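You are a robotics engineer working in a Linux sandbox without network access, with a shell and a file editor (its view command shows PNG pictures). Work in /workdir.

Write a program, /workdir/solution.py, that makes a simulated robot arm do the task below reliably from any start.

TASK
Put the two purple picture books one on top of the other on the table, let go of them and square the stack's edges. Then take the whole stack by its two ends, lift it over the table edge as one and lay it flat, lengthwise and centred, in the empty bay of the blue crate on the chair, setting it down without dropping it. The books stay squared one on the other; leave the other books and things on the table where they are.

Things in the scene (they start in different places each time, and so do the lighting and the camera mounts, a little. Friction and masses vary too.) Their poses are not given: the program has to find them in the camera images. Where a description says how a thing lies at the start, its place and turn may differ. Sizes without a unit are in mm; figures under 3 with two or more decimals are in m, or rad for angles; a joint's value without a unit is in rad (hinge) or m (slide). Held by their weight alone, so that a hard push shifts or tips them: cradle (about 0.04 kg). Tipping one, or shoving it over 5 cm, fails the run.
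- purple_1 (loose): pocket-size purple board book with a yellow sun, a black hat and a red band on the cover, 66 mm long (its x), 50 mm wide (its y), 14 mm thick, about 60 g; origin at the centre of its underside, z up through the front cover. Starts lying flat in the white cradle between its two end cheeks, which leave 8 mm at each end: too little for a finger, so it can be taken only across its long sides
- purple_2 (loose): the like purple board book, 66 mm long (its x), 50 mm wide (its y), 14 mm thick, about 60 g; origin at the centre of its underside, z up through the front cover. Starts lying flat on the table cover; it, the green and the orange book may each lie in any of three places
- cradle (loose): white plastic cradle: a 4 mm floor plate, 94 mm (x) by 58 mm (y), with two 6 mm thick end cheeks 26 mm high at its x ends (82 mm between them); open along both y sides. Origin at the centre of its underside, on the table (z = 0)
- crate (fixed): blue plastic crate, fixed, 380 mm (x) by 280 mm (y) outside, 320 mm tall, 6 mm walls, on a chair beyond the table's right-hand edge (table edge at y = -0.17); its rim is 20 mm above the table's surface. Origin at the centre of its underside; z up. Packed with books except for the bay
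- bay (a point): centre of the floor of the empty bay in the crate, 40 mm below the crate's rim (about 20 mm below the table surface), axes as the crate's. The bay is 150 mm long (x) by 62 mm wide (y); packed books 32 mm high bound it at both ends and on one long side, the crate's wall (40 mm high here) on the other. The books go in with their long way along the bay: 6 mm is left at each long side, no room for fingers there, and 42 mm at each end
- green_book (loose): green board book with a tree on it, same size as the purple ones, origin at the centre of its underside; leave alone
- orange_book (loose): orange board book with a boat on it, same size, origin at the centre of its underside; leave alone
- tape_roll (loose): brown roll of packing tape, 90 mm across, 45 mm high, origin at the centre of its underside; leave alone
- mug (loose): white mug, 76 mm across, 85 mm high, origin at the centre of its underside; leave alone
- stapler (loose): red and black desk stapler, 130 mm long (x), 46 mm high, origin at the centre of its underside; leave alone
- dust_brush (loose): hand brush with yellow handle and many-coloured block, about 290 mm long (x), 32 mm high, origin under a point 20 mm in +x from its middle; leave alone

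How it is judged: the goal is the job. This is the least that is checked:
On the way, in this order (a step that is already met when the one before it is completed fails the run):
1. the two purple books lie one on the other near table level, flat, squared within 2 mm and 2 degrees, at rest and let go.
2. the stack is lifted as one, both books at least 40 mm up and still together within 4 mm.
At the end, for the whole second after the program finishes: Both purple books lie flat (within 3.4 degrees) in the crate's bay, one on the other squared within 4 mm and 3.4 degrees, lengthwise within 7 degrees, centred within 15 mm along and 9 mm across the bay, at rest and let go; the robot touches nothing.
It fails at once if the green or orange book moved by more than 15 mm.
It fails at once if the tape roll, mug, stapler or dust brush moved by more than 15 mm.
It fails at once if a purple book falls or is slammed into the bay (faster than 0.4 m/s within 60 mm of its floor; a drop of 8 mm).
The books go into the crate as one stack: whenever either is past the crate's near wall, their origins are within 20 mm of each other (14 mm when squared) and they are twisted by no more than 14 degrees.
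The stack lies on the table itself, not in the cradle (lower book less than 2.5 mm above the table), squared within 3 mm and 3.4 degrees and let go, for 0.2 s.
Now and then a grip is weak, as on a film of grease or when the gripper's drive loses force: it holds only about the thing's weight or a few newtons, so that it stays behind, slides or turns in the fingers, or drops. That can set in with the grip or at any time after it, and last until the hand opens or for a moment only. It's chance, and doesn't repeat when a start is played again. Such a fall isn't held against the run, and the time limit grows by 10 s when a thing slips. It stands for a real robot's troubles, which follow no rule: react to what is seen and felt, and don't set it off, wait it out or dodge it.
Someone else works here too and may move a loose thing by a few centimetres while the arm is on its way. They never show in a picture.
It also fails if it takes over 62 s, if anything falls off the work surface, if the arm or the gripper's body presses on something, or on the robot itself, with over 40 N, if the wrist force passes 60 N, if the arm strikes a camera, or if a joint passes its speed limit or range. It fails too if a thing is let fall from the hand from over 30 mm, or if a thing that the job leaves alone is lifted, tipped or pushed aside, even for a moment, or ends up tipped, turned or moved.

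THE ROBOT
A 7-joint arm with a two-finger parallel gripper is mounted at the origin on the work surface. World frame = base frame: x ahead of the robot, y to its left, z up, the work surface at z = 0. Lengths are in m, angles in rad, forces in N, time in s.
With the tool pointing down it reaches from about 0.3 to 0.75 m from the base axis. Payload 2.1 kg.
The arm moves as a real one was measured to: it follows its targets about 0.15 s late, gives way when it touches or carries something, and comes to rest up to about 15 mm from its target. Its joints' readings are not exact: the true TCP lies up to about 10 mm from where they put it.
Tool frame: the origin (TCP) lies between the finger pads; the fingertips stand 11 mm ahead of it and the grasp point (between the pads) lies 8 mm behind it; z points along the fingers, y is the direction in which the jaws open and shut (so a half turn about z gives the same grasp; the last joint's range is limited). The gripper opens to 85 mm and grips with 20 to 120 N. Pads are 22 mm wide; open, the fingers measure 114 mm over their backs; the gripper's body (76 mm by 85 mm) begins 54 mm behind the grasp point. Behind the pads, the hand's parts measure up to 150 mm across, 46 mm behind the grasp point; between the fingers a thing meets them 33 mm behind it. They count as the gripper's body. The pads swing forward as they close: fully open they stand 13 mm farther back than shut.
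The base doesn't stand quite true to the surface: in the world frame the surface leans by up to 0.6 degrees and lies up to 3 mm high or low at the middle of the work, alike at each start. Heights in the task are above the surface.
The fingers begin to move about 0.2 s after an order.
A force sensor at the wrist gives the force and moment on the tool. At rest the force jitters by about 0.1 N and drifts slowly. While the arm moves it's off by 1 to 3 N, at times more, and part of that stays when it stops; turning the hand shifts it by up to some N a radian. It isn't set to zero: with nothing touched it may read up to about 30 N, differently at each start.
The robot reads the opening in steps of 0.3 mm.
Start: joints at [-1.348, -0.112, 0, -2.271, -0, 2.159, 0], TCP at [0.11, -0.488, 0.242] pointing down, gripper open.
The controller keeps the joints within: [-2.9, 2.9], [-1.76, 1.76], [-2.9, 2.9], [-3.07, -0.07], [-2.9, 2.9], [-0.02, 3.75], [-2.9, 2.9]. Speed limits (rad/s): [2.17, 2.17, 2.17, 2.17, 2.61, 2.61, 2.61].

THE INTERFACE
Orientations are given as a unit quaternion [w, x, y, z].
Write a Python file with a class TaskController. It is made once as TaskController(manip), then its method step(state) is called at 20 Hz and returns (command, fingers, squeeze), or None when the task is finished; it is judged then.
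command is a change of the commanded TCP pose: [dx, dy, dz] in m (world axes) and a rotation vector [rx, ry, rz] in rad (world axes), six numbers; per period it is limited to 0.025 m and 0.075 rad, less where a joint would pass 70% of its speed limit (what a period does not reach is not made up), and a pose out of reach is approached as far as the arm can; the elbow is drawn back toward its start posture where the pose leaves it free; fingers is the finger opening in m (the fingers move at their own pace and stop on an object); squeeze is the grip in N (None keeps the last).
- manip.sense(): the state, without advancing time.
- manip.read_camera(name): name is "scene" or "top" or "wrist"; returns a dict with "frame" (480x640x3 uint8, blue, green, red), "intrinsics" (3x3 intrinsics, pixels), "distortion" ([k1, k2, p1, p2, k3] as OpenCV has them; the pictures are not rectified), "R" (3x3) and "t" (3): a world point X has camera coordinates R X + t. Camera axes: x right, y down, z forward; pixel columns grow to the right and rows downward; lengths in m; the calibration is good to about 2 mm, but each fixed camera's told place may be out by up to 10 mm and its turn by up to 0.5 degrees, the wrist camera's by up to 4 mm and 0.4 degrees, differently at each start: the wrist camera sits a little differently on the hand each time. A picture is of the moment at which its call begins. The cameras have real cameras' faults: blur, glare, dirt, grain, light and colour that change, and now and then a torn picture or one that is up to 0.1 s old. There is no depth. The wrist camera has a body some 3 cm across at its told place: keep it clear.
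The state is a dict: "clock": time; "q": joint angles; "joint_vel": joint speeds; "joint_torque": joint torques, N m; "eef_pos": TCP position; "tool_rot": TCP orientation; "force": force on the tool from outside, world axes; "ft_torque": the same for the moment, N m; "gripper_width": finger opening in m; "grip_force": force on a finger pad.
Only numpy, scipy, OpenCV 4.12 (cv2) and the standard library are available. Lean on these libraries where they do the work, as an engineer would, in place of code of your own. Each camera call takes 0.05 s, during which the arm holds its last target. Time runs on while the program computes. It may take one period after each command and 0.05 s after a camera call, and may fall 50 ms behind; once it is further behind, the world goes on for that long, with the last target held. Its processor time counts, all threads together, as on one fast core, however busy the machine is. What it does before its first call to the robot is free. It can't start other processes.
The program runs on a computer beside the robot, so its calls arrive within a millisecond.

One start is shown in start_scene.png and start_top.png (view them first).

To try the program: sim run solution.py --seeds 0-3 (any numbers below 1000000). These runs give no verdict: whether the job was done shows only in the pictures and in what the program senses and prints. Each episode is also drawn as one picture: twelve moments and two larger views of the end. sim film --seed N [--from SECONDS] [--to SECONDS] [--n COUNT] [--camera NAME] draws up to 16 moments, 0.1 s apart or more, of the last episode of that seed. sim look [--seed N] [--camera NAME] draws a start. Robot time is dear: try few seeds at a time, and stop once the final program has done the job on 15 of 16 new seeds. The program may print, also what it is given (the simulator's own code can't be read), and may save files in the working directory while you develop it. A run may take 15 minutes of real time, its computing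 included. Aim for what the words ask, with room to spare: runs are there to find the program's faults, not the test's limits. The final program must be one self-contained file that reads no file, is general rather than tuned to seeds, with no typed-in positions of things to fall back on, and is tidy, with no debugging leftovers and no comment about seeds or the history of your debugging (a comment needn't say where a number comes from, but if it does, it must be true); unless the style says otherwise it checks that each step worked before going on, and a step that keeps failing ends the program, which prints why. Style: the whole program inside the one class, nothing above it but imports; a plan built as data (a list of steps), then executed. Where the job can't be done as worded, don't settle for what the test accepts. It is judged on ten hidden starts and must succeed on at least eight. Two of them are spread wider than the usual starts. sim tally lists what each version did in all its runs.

View /workdir/start_scene.png

View /workdir/start_top.png

```bash
cd /workdir; ls -la; sim --help; sim run --help; sim film --help; sim look --help; nproc; python3 -c "import cv2,scipy,numpy;print(cv2.__version__,scipy.__version__,numpy.__version__)"
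```

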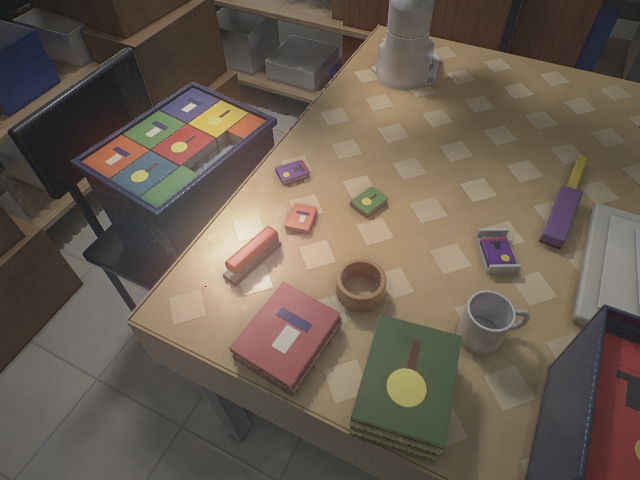

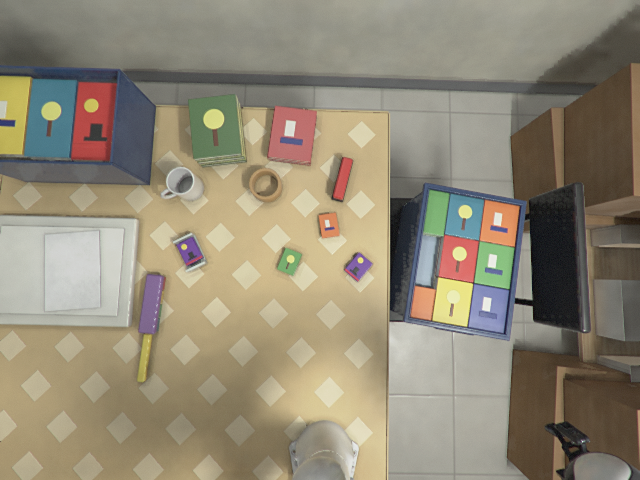

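```text
total 836
drwxr-xr-x  3 agent agent   4096 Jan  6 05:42 .
drwxr-xr-x 23 root  root    4096 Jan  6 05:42 ..
drwxr-xr-x  2 agent agent   4096 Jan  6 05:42 pics
-rw-r--r--  1 agent agent 425170 Jan  1  1970 start_scene.png
-rw-r--r--  1 agent agent 414871 Jan  1  1970 start_top.png
usage: sim [-h] {run,look,film,tally} ...

positional arguments:
  {run,look,film,tally}

options:
  -h, --help            show this help message and exit
usage: sim run [-h] [--seeds SEEDS] [--film] program

positional arguments:
  program

options:
  -h, --help     show this help message and exit
  --seeds SEEDS
  --film
usage: sim film [-h] [--seed SEED] [--from START] [--to STOP] [--n N]
                [--camera CAMERA]

options:
  -h, --help       show this help message and exit
  --seed SEED
  --from START
  --to STOP
  --n N
  --camera CAMERA
usage: sim look [-h] [--seed SEED] [--camera CAMERA]

options:
  -h, --help       show this help message and exit
  --seed SEED
  --camera CAMERA
4
4.12.0 1.16.1 2.3.5
```

```bash
cd /workdir; for s in 0 1 2 3 4 5; do sim look --seed $s --camera top; done; sim look --seed 0 --camera wrist; sim look --seed 0; ls -la pics; sim tally
```

```text
picture: /workdir/pics/look_1.png
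picture: /workdir/pics/look_2.png
picture: /workdir/pics/look_3.png
picture: /workdir/pics/look_4.png
picture: /workdir/pics/look_5.png
picture: /workdir/pics/look_6.png
picture: /workdir/pics/look_7.png
picture: /workdir/pics/look_8.png
total 3608
drwxr-xr-x 2 agent agent   4096 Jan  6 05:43 .
drwxr-xr-x 3 agent agent   4096 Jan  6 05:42 ..
-rw-r--r-- 1 agent agent 402763 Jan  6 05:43 look_1.png
-rw-r--r-- 1 agent agent 408621 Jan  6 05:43 look_2.png
-rw-r--r-- 1 agent agent 589046 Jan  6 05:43 look_3.png
-rw-r--r-- 1 agent agent 455003 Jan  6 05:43 look_4.png
-rw-r--r-- 1 agent agent 415251 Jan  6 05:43 look_5.png
-rw-r--r-- 1 agent agent 387820 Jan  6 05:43 look_6.png
-rw-r--r-- 1 agent agent 411037 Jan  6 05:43 look_7.png
-rw-r--r-- 1 agent agent 601899 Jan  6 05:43 look_8.png
no runs yet
```

```bash
cd /workdir; python3 -c "
import cv2,numpy as np
I=[cv2.imread(f'pics/look_{i}.png') for i in range(1,9)]
print([i.shape for i in I])
cv2.imwrite('m.png',np.vstack([np.hstack(I[0:3]),np.hstack(I[3:6]),np.hstack([I[6],I[7],I[7]*0])]))"
```

View /workdir/m.png

```text
[(480, 640, 3), (480, 640, 3), (480, 640, 3), (480, 640, 3), (480, 640, 3), (480, 640, 3), (480, 640, 3), (480, 640, 3)]
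```

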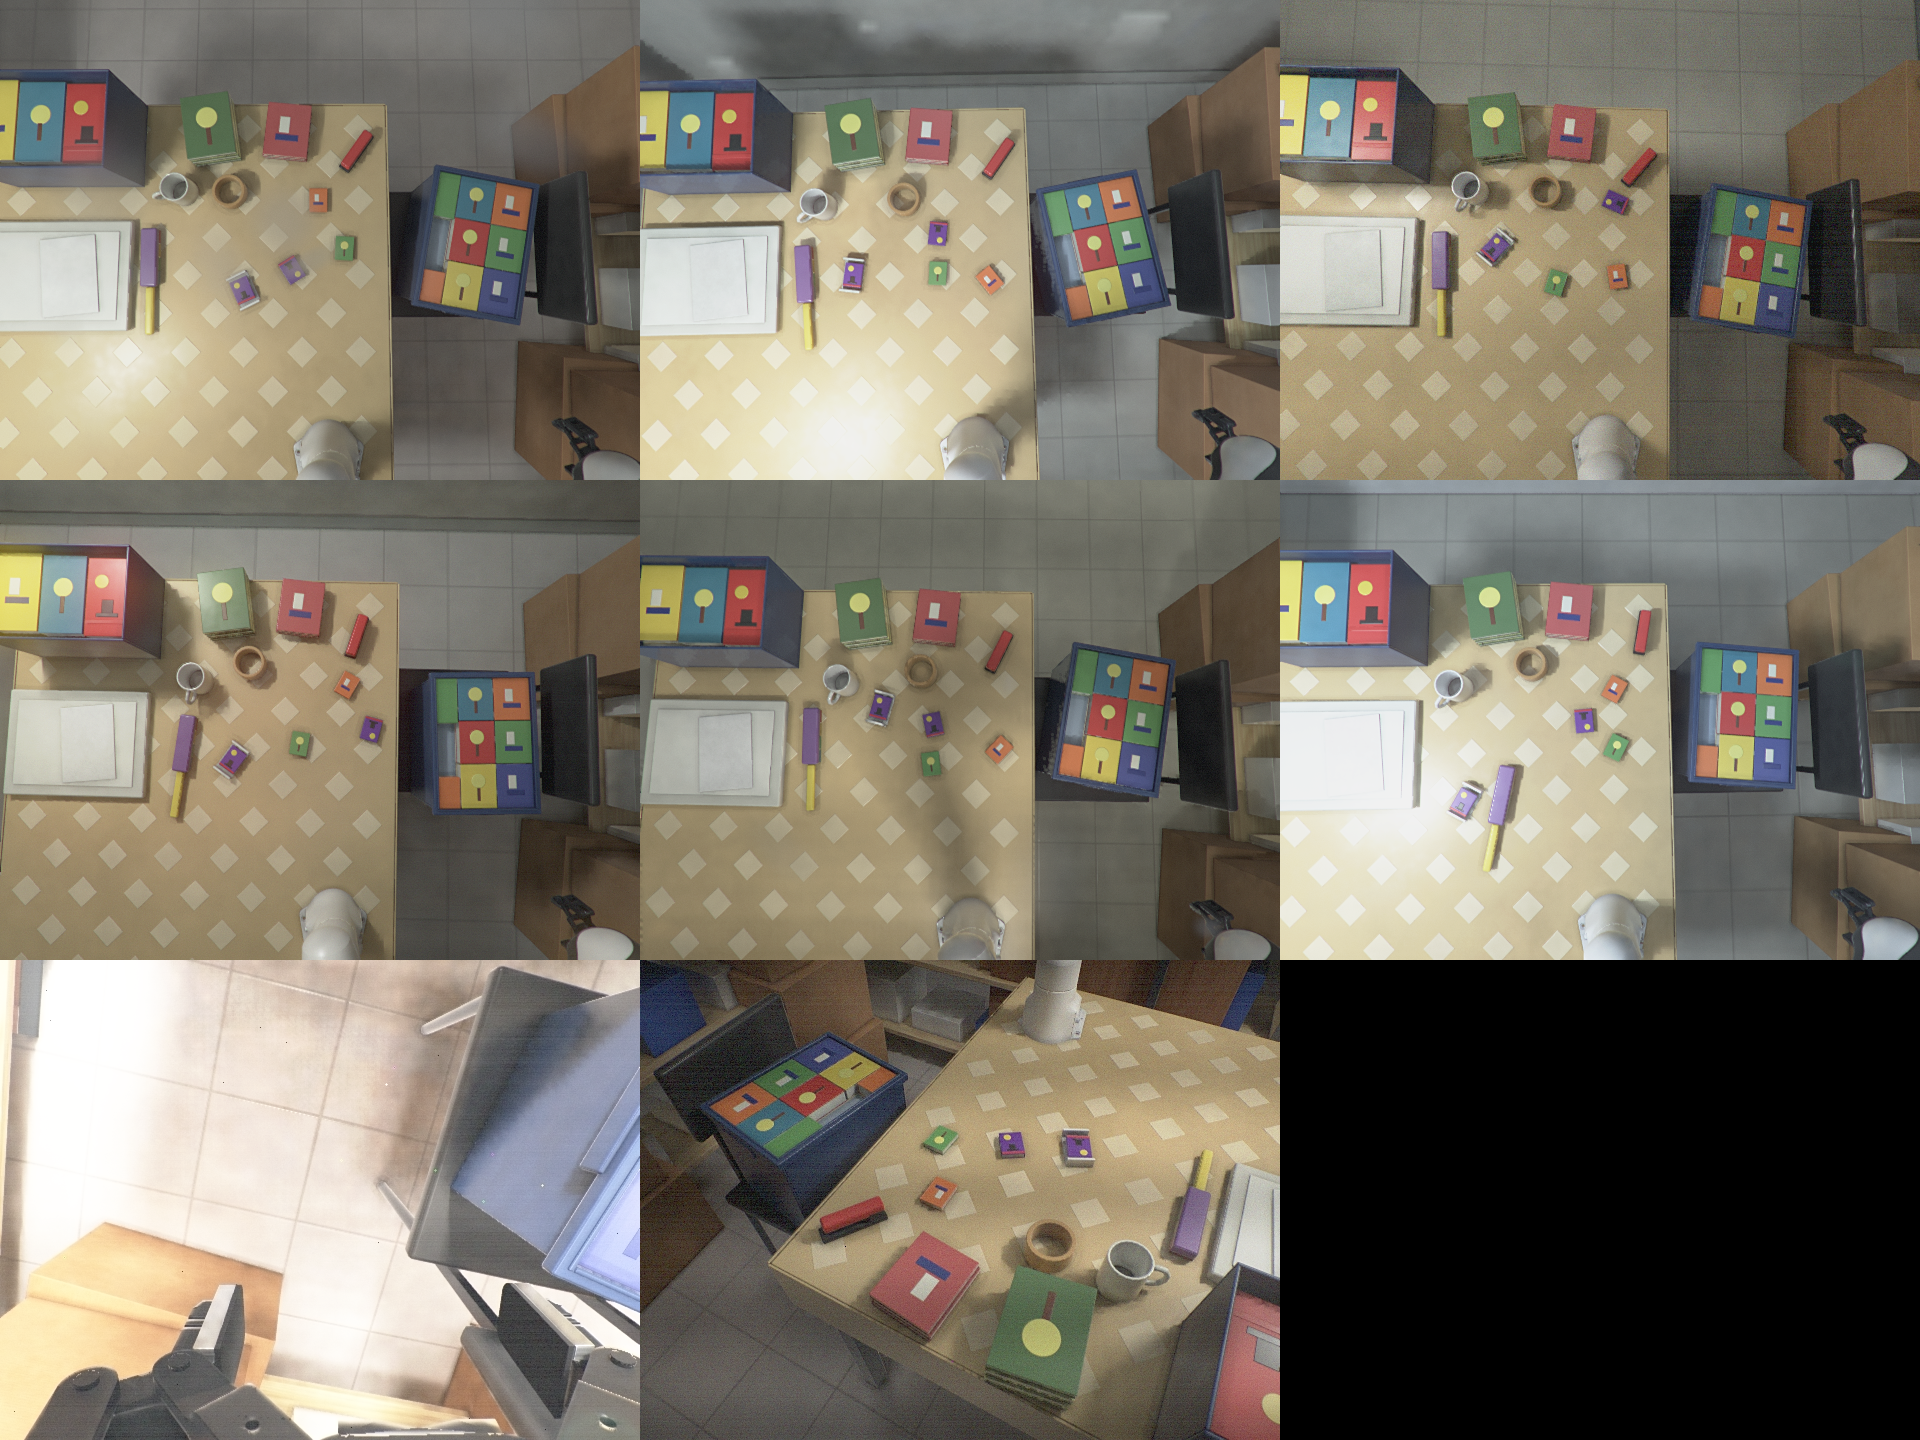

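```bash
cd /workdir; mkdir -p d; cat > probe.py <<'E'
import numpy as np, cv2, pickle, time
from scipy.spatial.transform import Rotation as Ro
class TaskController:
    def __init__(s,m):
        s.m=m; s.log=[]; s.pics=[]; s.g=s.run()
    def step(s,st):
        s.st=st; s.log.append((st,getattr(s,'p',None),getattr(s,'R',None)))
        return next(s.g,None)
    def pic(s,n):
        st=s.m.sense(); c=s.m.read_camera(n); s.pics.append((n,st,c)); return c
    def run(s):
        st=s.st; print(st)
        q=st['tool_rot']; s.R=Ro.from_quat(q,scalar_first=True); s.p=np.array(st['eef_pos'])
        for n in ('top','scene','wrist'):
            c=s.pic(n); print(n,{k:v for k,v in c.items() if k!='frame'})
        R=s.R.as_matrix(); print(R); print('cam in tool',R.T@(-c['R'].T@c['t']-s.p), R.T@c['R'].T)
        def go(p,yaw,T,hold,w=.085):
            Rg=Ro.from_euler('z',yaw)*Ro.from_euler('x',np.pi); p0=s.p.copy(); R0=s.R; rv=(Rg*R0.inv()).as_rotvec()
            n=int(T*20)
            for i in range(1,n+1):
                u=i/n; u=u*u*(3-2*u); pn=p0+u*(np.array(p)-p0); Rn=Ro.from_rotvec(u*rv)*R0
                d=np.r_[pn-s.p,(Rn*s.R.inv()).as_rotvec()]; s.p=pn; s.R=Rn
                yield d,w,40
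            for i in range(int(hold*20)): yield np.zeros(6),w,40
            print(s.st['clock'],p,np.round((s.st['eef_pos']-s.p)*1000,1),np.round((Ro.from_quat(s.st['tool_rot'],scalar_first=True)*s.R.inv()).as_rotvec(),4),np.round(s.st['q'],2),np.round(s.st['force'],1),s.st['gripper_width'])
        for p,yaw,T in [((.42,-.33,.2),-1.0,1.6),((.42,-.30,.12),0,1.5),((.42,-.30,.12),-1.57,1.5),((.45,0,.2),-1.57,1.5),((.45,0.1,.12),0,1.5),((.45,0.2,.12),1.57,1.6)]:
            yield from go(p,yaw,T,1.0); s.pic('wrist'); s.pic('top'); s.pic('scene')
        for w in (.066,.05,0.):
            yield from go(p,yaw,.1,1.0,w); s.pic('wrist')
        for dx in (.002,.004,.006,.004,.002,0):
            yield from go((p[0]+dx,p[1],p[2]),yaw,.1,.6,w)
        pickle.dump((s.log,s.pics),open('d/probe.pkl','wb'))
E
sim run probe.py --seeds 0
```

```text
seed 0: ran (25.2 s)
  peaks (forces smoothed over 0.04 s; joint_speed as a share of its limit): {'wrist_N': 1.44, 'joint_speed': 0.57}
  printed:
    {'clock': 0.0, 'q': array([-1.34801656e+00, -1.12372172e-01,  3.18004300e-05, -2.27432307e+00,
           -1.38196912e-07,  2.15918397e+00,  3.13504021e-05]), 'joint_vel': array([-0.00147308, -0.00071182, -0.00133323, -0.00036614,  0.00037903,
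            0.00252885,  0.0003532 ]), 'joint_torque': array([ 1.74890471e-01, -2.66238481e+01,  8.17882579e-02,  2.30403719e+01,
            5.76510959e-01,  2.61365173e+00,  2.51802613e-02]), 'eef_pos': array([ 0.11017918, -0.48628666,  0.24110437]), 'tool_rot': array([-0.00086198,  0.78132564, -0.62412204, -0.00108211]), 'force': array([  5.62227576,  10.93818514, -18.32989081]), 'ft_torque': array([ 0.36698773, -0.01545087,  0.10213438]), 'grip_force': 0.0, 'gripper_width': 0.085536}
    top {'intrinsics': array([[366.18,   0.  , 321.49],
           [  0.  , 366.23, 235.12],
           [  0.  ,   0.  ,   1.  ]]), 'distortion': array([-0.03299,  0.0374 ,  0.00034, -0.00014, -0.01302]), 'R': array([[-0.01016496, -0.99991801,  0.00778743],
           [-0.99652369,  0.00948585, -0.08276813],
           [ 0.08268747, -0.00860169, -0.99653841]]), 't': array([0.02301631, 0.57344131, 0.98249223])}
    scene {'intrinsics': array([[462.02      ,   0.        , 323.15333333],
           [  0.        , 462.16      , 241.62666667],
           [  0.        ,   0.        ,   1.        ]]), 'distortion': array([ 5.900e-03, -4.444e-02, -1.500e-04, -7.000e-05,  3.001e-02]), 'R': array([[-0.46363206,  0.88599585,  0.00752714],
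           [ 0.69445709,  0.36865155, -0.61792021],
           [-0.55024963, -0.28126034, -0.78620478]]), 't': array([ 0.23424598, -0.47684873,  1.31640201])}
    wrist {'intrinsics': array([[435.43,   0.  , 311.25],
           [  0.  , 434.31, 242.26],
           [  0.  ,   0.  ,   1.  ]]), 'distortion': array([-0.05274,  0.05876,  0.00074,  0.00044, -0.01921]), 'R': array([[ 0.97535918,  0.22061753, -0.00153898],
           [ 0.21197306, -0.93516192,  0.283795  ],
           [ 0.06117096, -0.27712828, -0.95888374]]), 't': array([ 0.01938576, -0.51525582,  0.23734361])}
    [[ 2.20941008e-01 -9.75286980e-01 -6.15003520e-04]
     [-9.75283249e-01 -2.20941864e-01  2.69771185e-03]
     [-2.76692326e-03  3.76745619e-06 -9.99996172e-01]]
    cam in tool [-0.07227151  0.01896797 -0.13253788] [[ 3.36519945e-04  9.58096061e-01  2.86446897e-01]
     [-9.99998766e-01 -1.17073781e-04  1.56638966e-03]
     [ 1.53428718e-03 -2.86447071e-01  9.58094839e-01]]
    2.75 (0.42, -0.33, 0.2) [-3.1  4.2  0.2] [ 0.0123 -0.0032  0.0039] [-0.89  0.03  0.22 -2.22  0.01  2.24  0.33] [  4.6  11.1 -18.6] 0.08496000000000001
    5.4 (0.42, -0.3, 0.12) [-2.2  3.2  1.6] [ 0.0169  0.0073 -0.0181] [-0.75  0.13  0.13 -2.33 -0.01  2.44 -0.6 ] [  2.8   9.8 -18.5] 0.08496000000000001
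    8.05 (0.42, -0.3, 0.12) [-4.   0.6  1.1] [0.0034 0.0171 0.0318] [-0.62  0.13 -0.   -2.33 -0.01  2.44  0.92] [  6.3  11.  -18.6] 0.08496000000000001
    10.7 (0.45, 0, 0.2) [ 2.7 -2.5 -3.9] [-0.0049 -0.0099  0.0278] [-0.2  -0.2   0.2  -2.49  0.05  2.31  1.5 ] [  6.4  10.7 -18.2] 0.08496000000000001
    13.35 (0.45, 0.1, 0.12) [-5.9 -0.9  1.1] [ 0.0052  0.0152 -0.0209] [ 0.11 -0.02  0.11 -2.52  0.02  2.49  0.22] [  3.1   9.6 -18.2] 0.08496000000000001
    16.1 (0.45, 0.2, 0.12) [-4.2 -1.4  1.3] [ 0.0132  0.0008 -0.0207] [ 0.3   0.05  0.12 -2.43  0.01  2.49 -1.14] [  4.4   6.5 -18.3] 0.08496000000000001
    17.35 (0.45, 0.2, 0.12) [-4.1 -1.7  1.2] [ 0.0115  0.0001 -0.0196] [ 0.33  0.05  0.09 -2.43  0.01  2.49 -1.14] [  4.2   6.4 -18.6] 0.065952
    18.5 (0.45, 0.2, 0.12) [-4.  -1.9  1.2] [ 0.0104 -0.0003 -0.0189] [ 0.35  0.05  0.06 -2.43  0.01  2.49 -1.14] [  4.1   6.2 -18.4] 0.050112000000000004
    19.65 (0.45, 0.2, 0.12) [-3.9 -2.   1.2] [ 0.0097 -0.0007 -0.0185] [ 0.37  0.05  0.05 -2.43  0.01  2.49 -1.14] [  4.2   6.4 -18.4] 0.0
    20.4 (0.452, 0.2, 0.12) [-3.9 -2.   1.3] [ 0.0101 -0.0021 -0.018 ] [ 0.37  0.06  0.04 -2.43  0.01  2.49 -1.15] [  4.    6.5 -18.4] 0.0
    21.1 (0.454, 0.2, 0.12) [-3.7 -1.9  1.3] [ 0.0103 -0.0031 -0.0178] [ 0.38  0.06  0.04 -2.42  0.01  2.49 -1.15] [  4.1   6.6 -18.3] 0.0
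    21.8 (0.456, 0.2, 0.12) [-3.5 -1.8  1.2] [ 0.0107 -0.0042 -0.0177] [ 0.38  0.07  0.03 -2.42  0.01  2.49 -1.15] [  4.3   6.7 -18.5] 0.0
    22.5 (0.454, 0.2, 0.12) [-1.7 -1.3  1.3] [ 0.0106 -0.0043 -0.0163] [ 0.38  0.07  0.03 -2.42  0.01  2.49 -1.15] [  4.2   6.6 -18.4] 0.0
    23.2 (0.452, 0.2, 0.12) [-0.  -0.6  1.2] [ 0.0104 -0.0043 -0.0148] [ 0.39  0.07  0.03 -2.42  0.01  2.49 -1.15] [  4.1   6.5 -18.3] 0.0
    23.9 (0.45, 0.2, 0.12) [ 0.4 -0.5  0.2] [ 0.0093 -0.0019 -0.0133] [ 0.39  0.07  0.03 -2.42  0.01  2.49 -1.15] [  4.3   6.5 -18.3] 0.0
seed 0 drawn, picture: /workdir/pics/film_1_0.png
1 run
```

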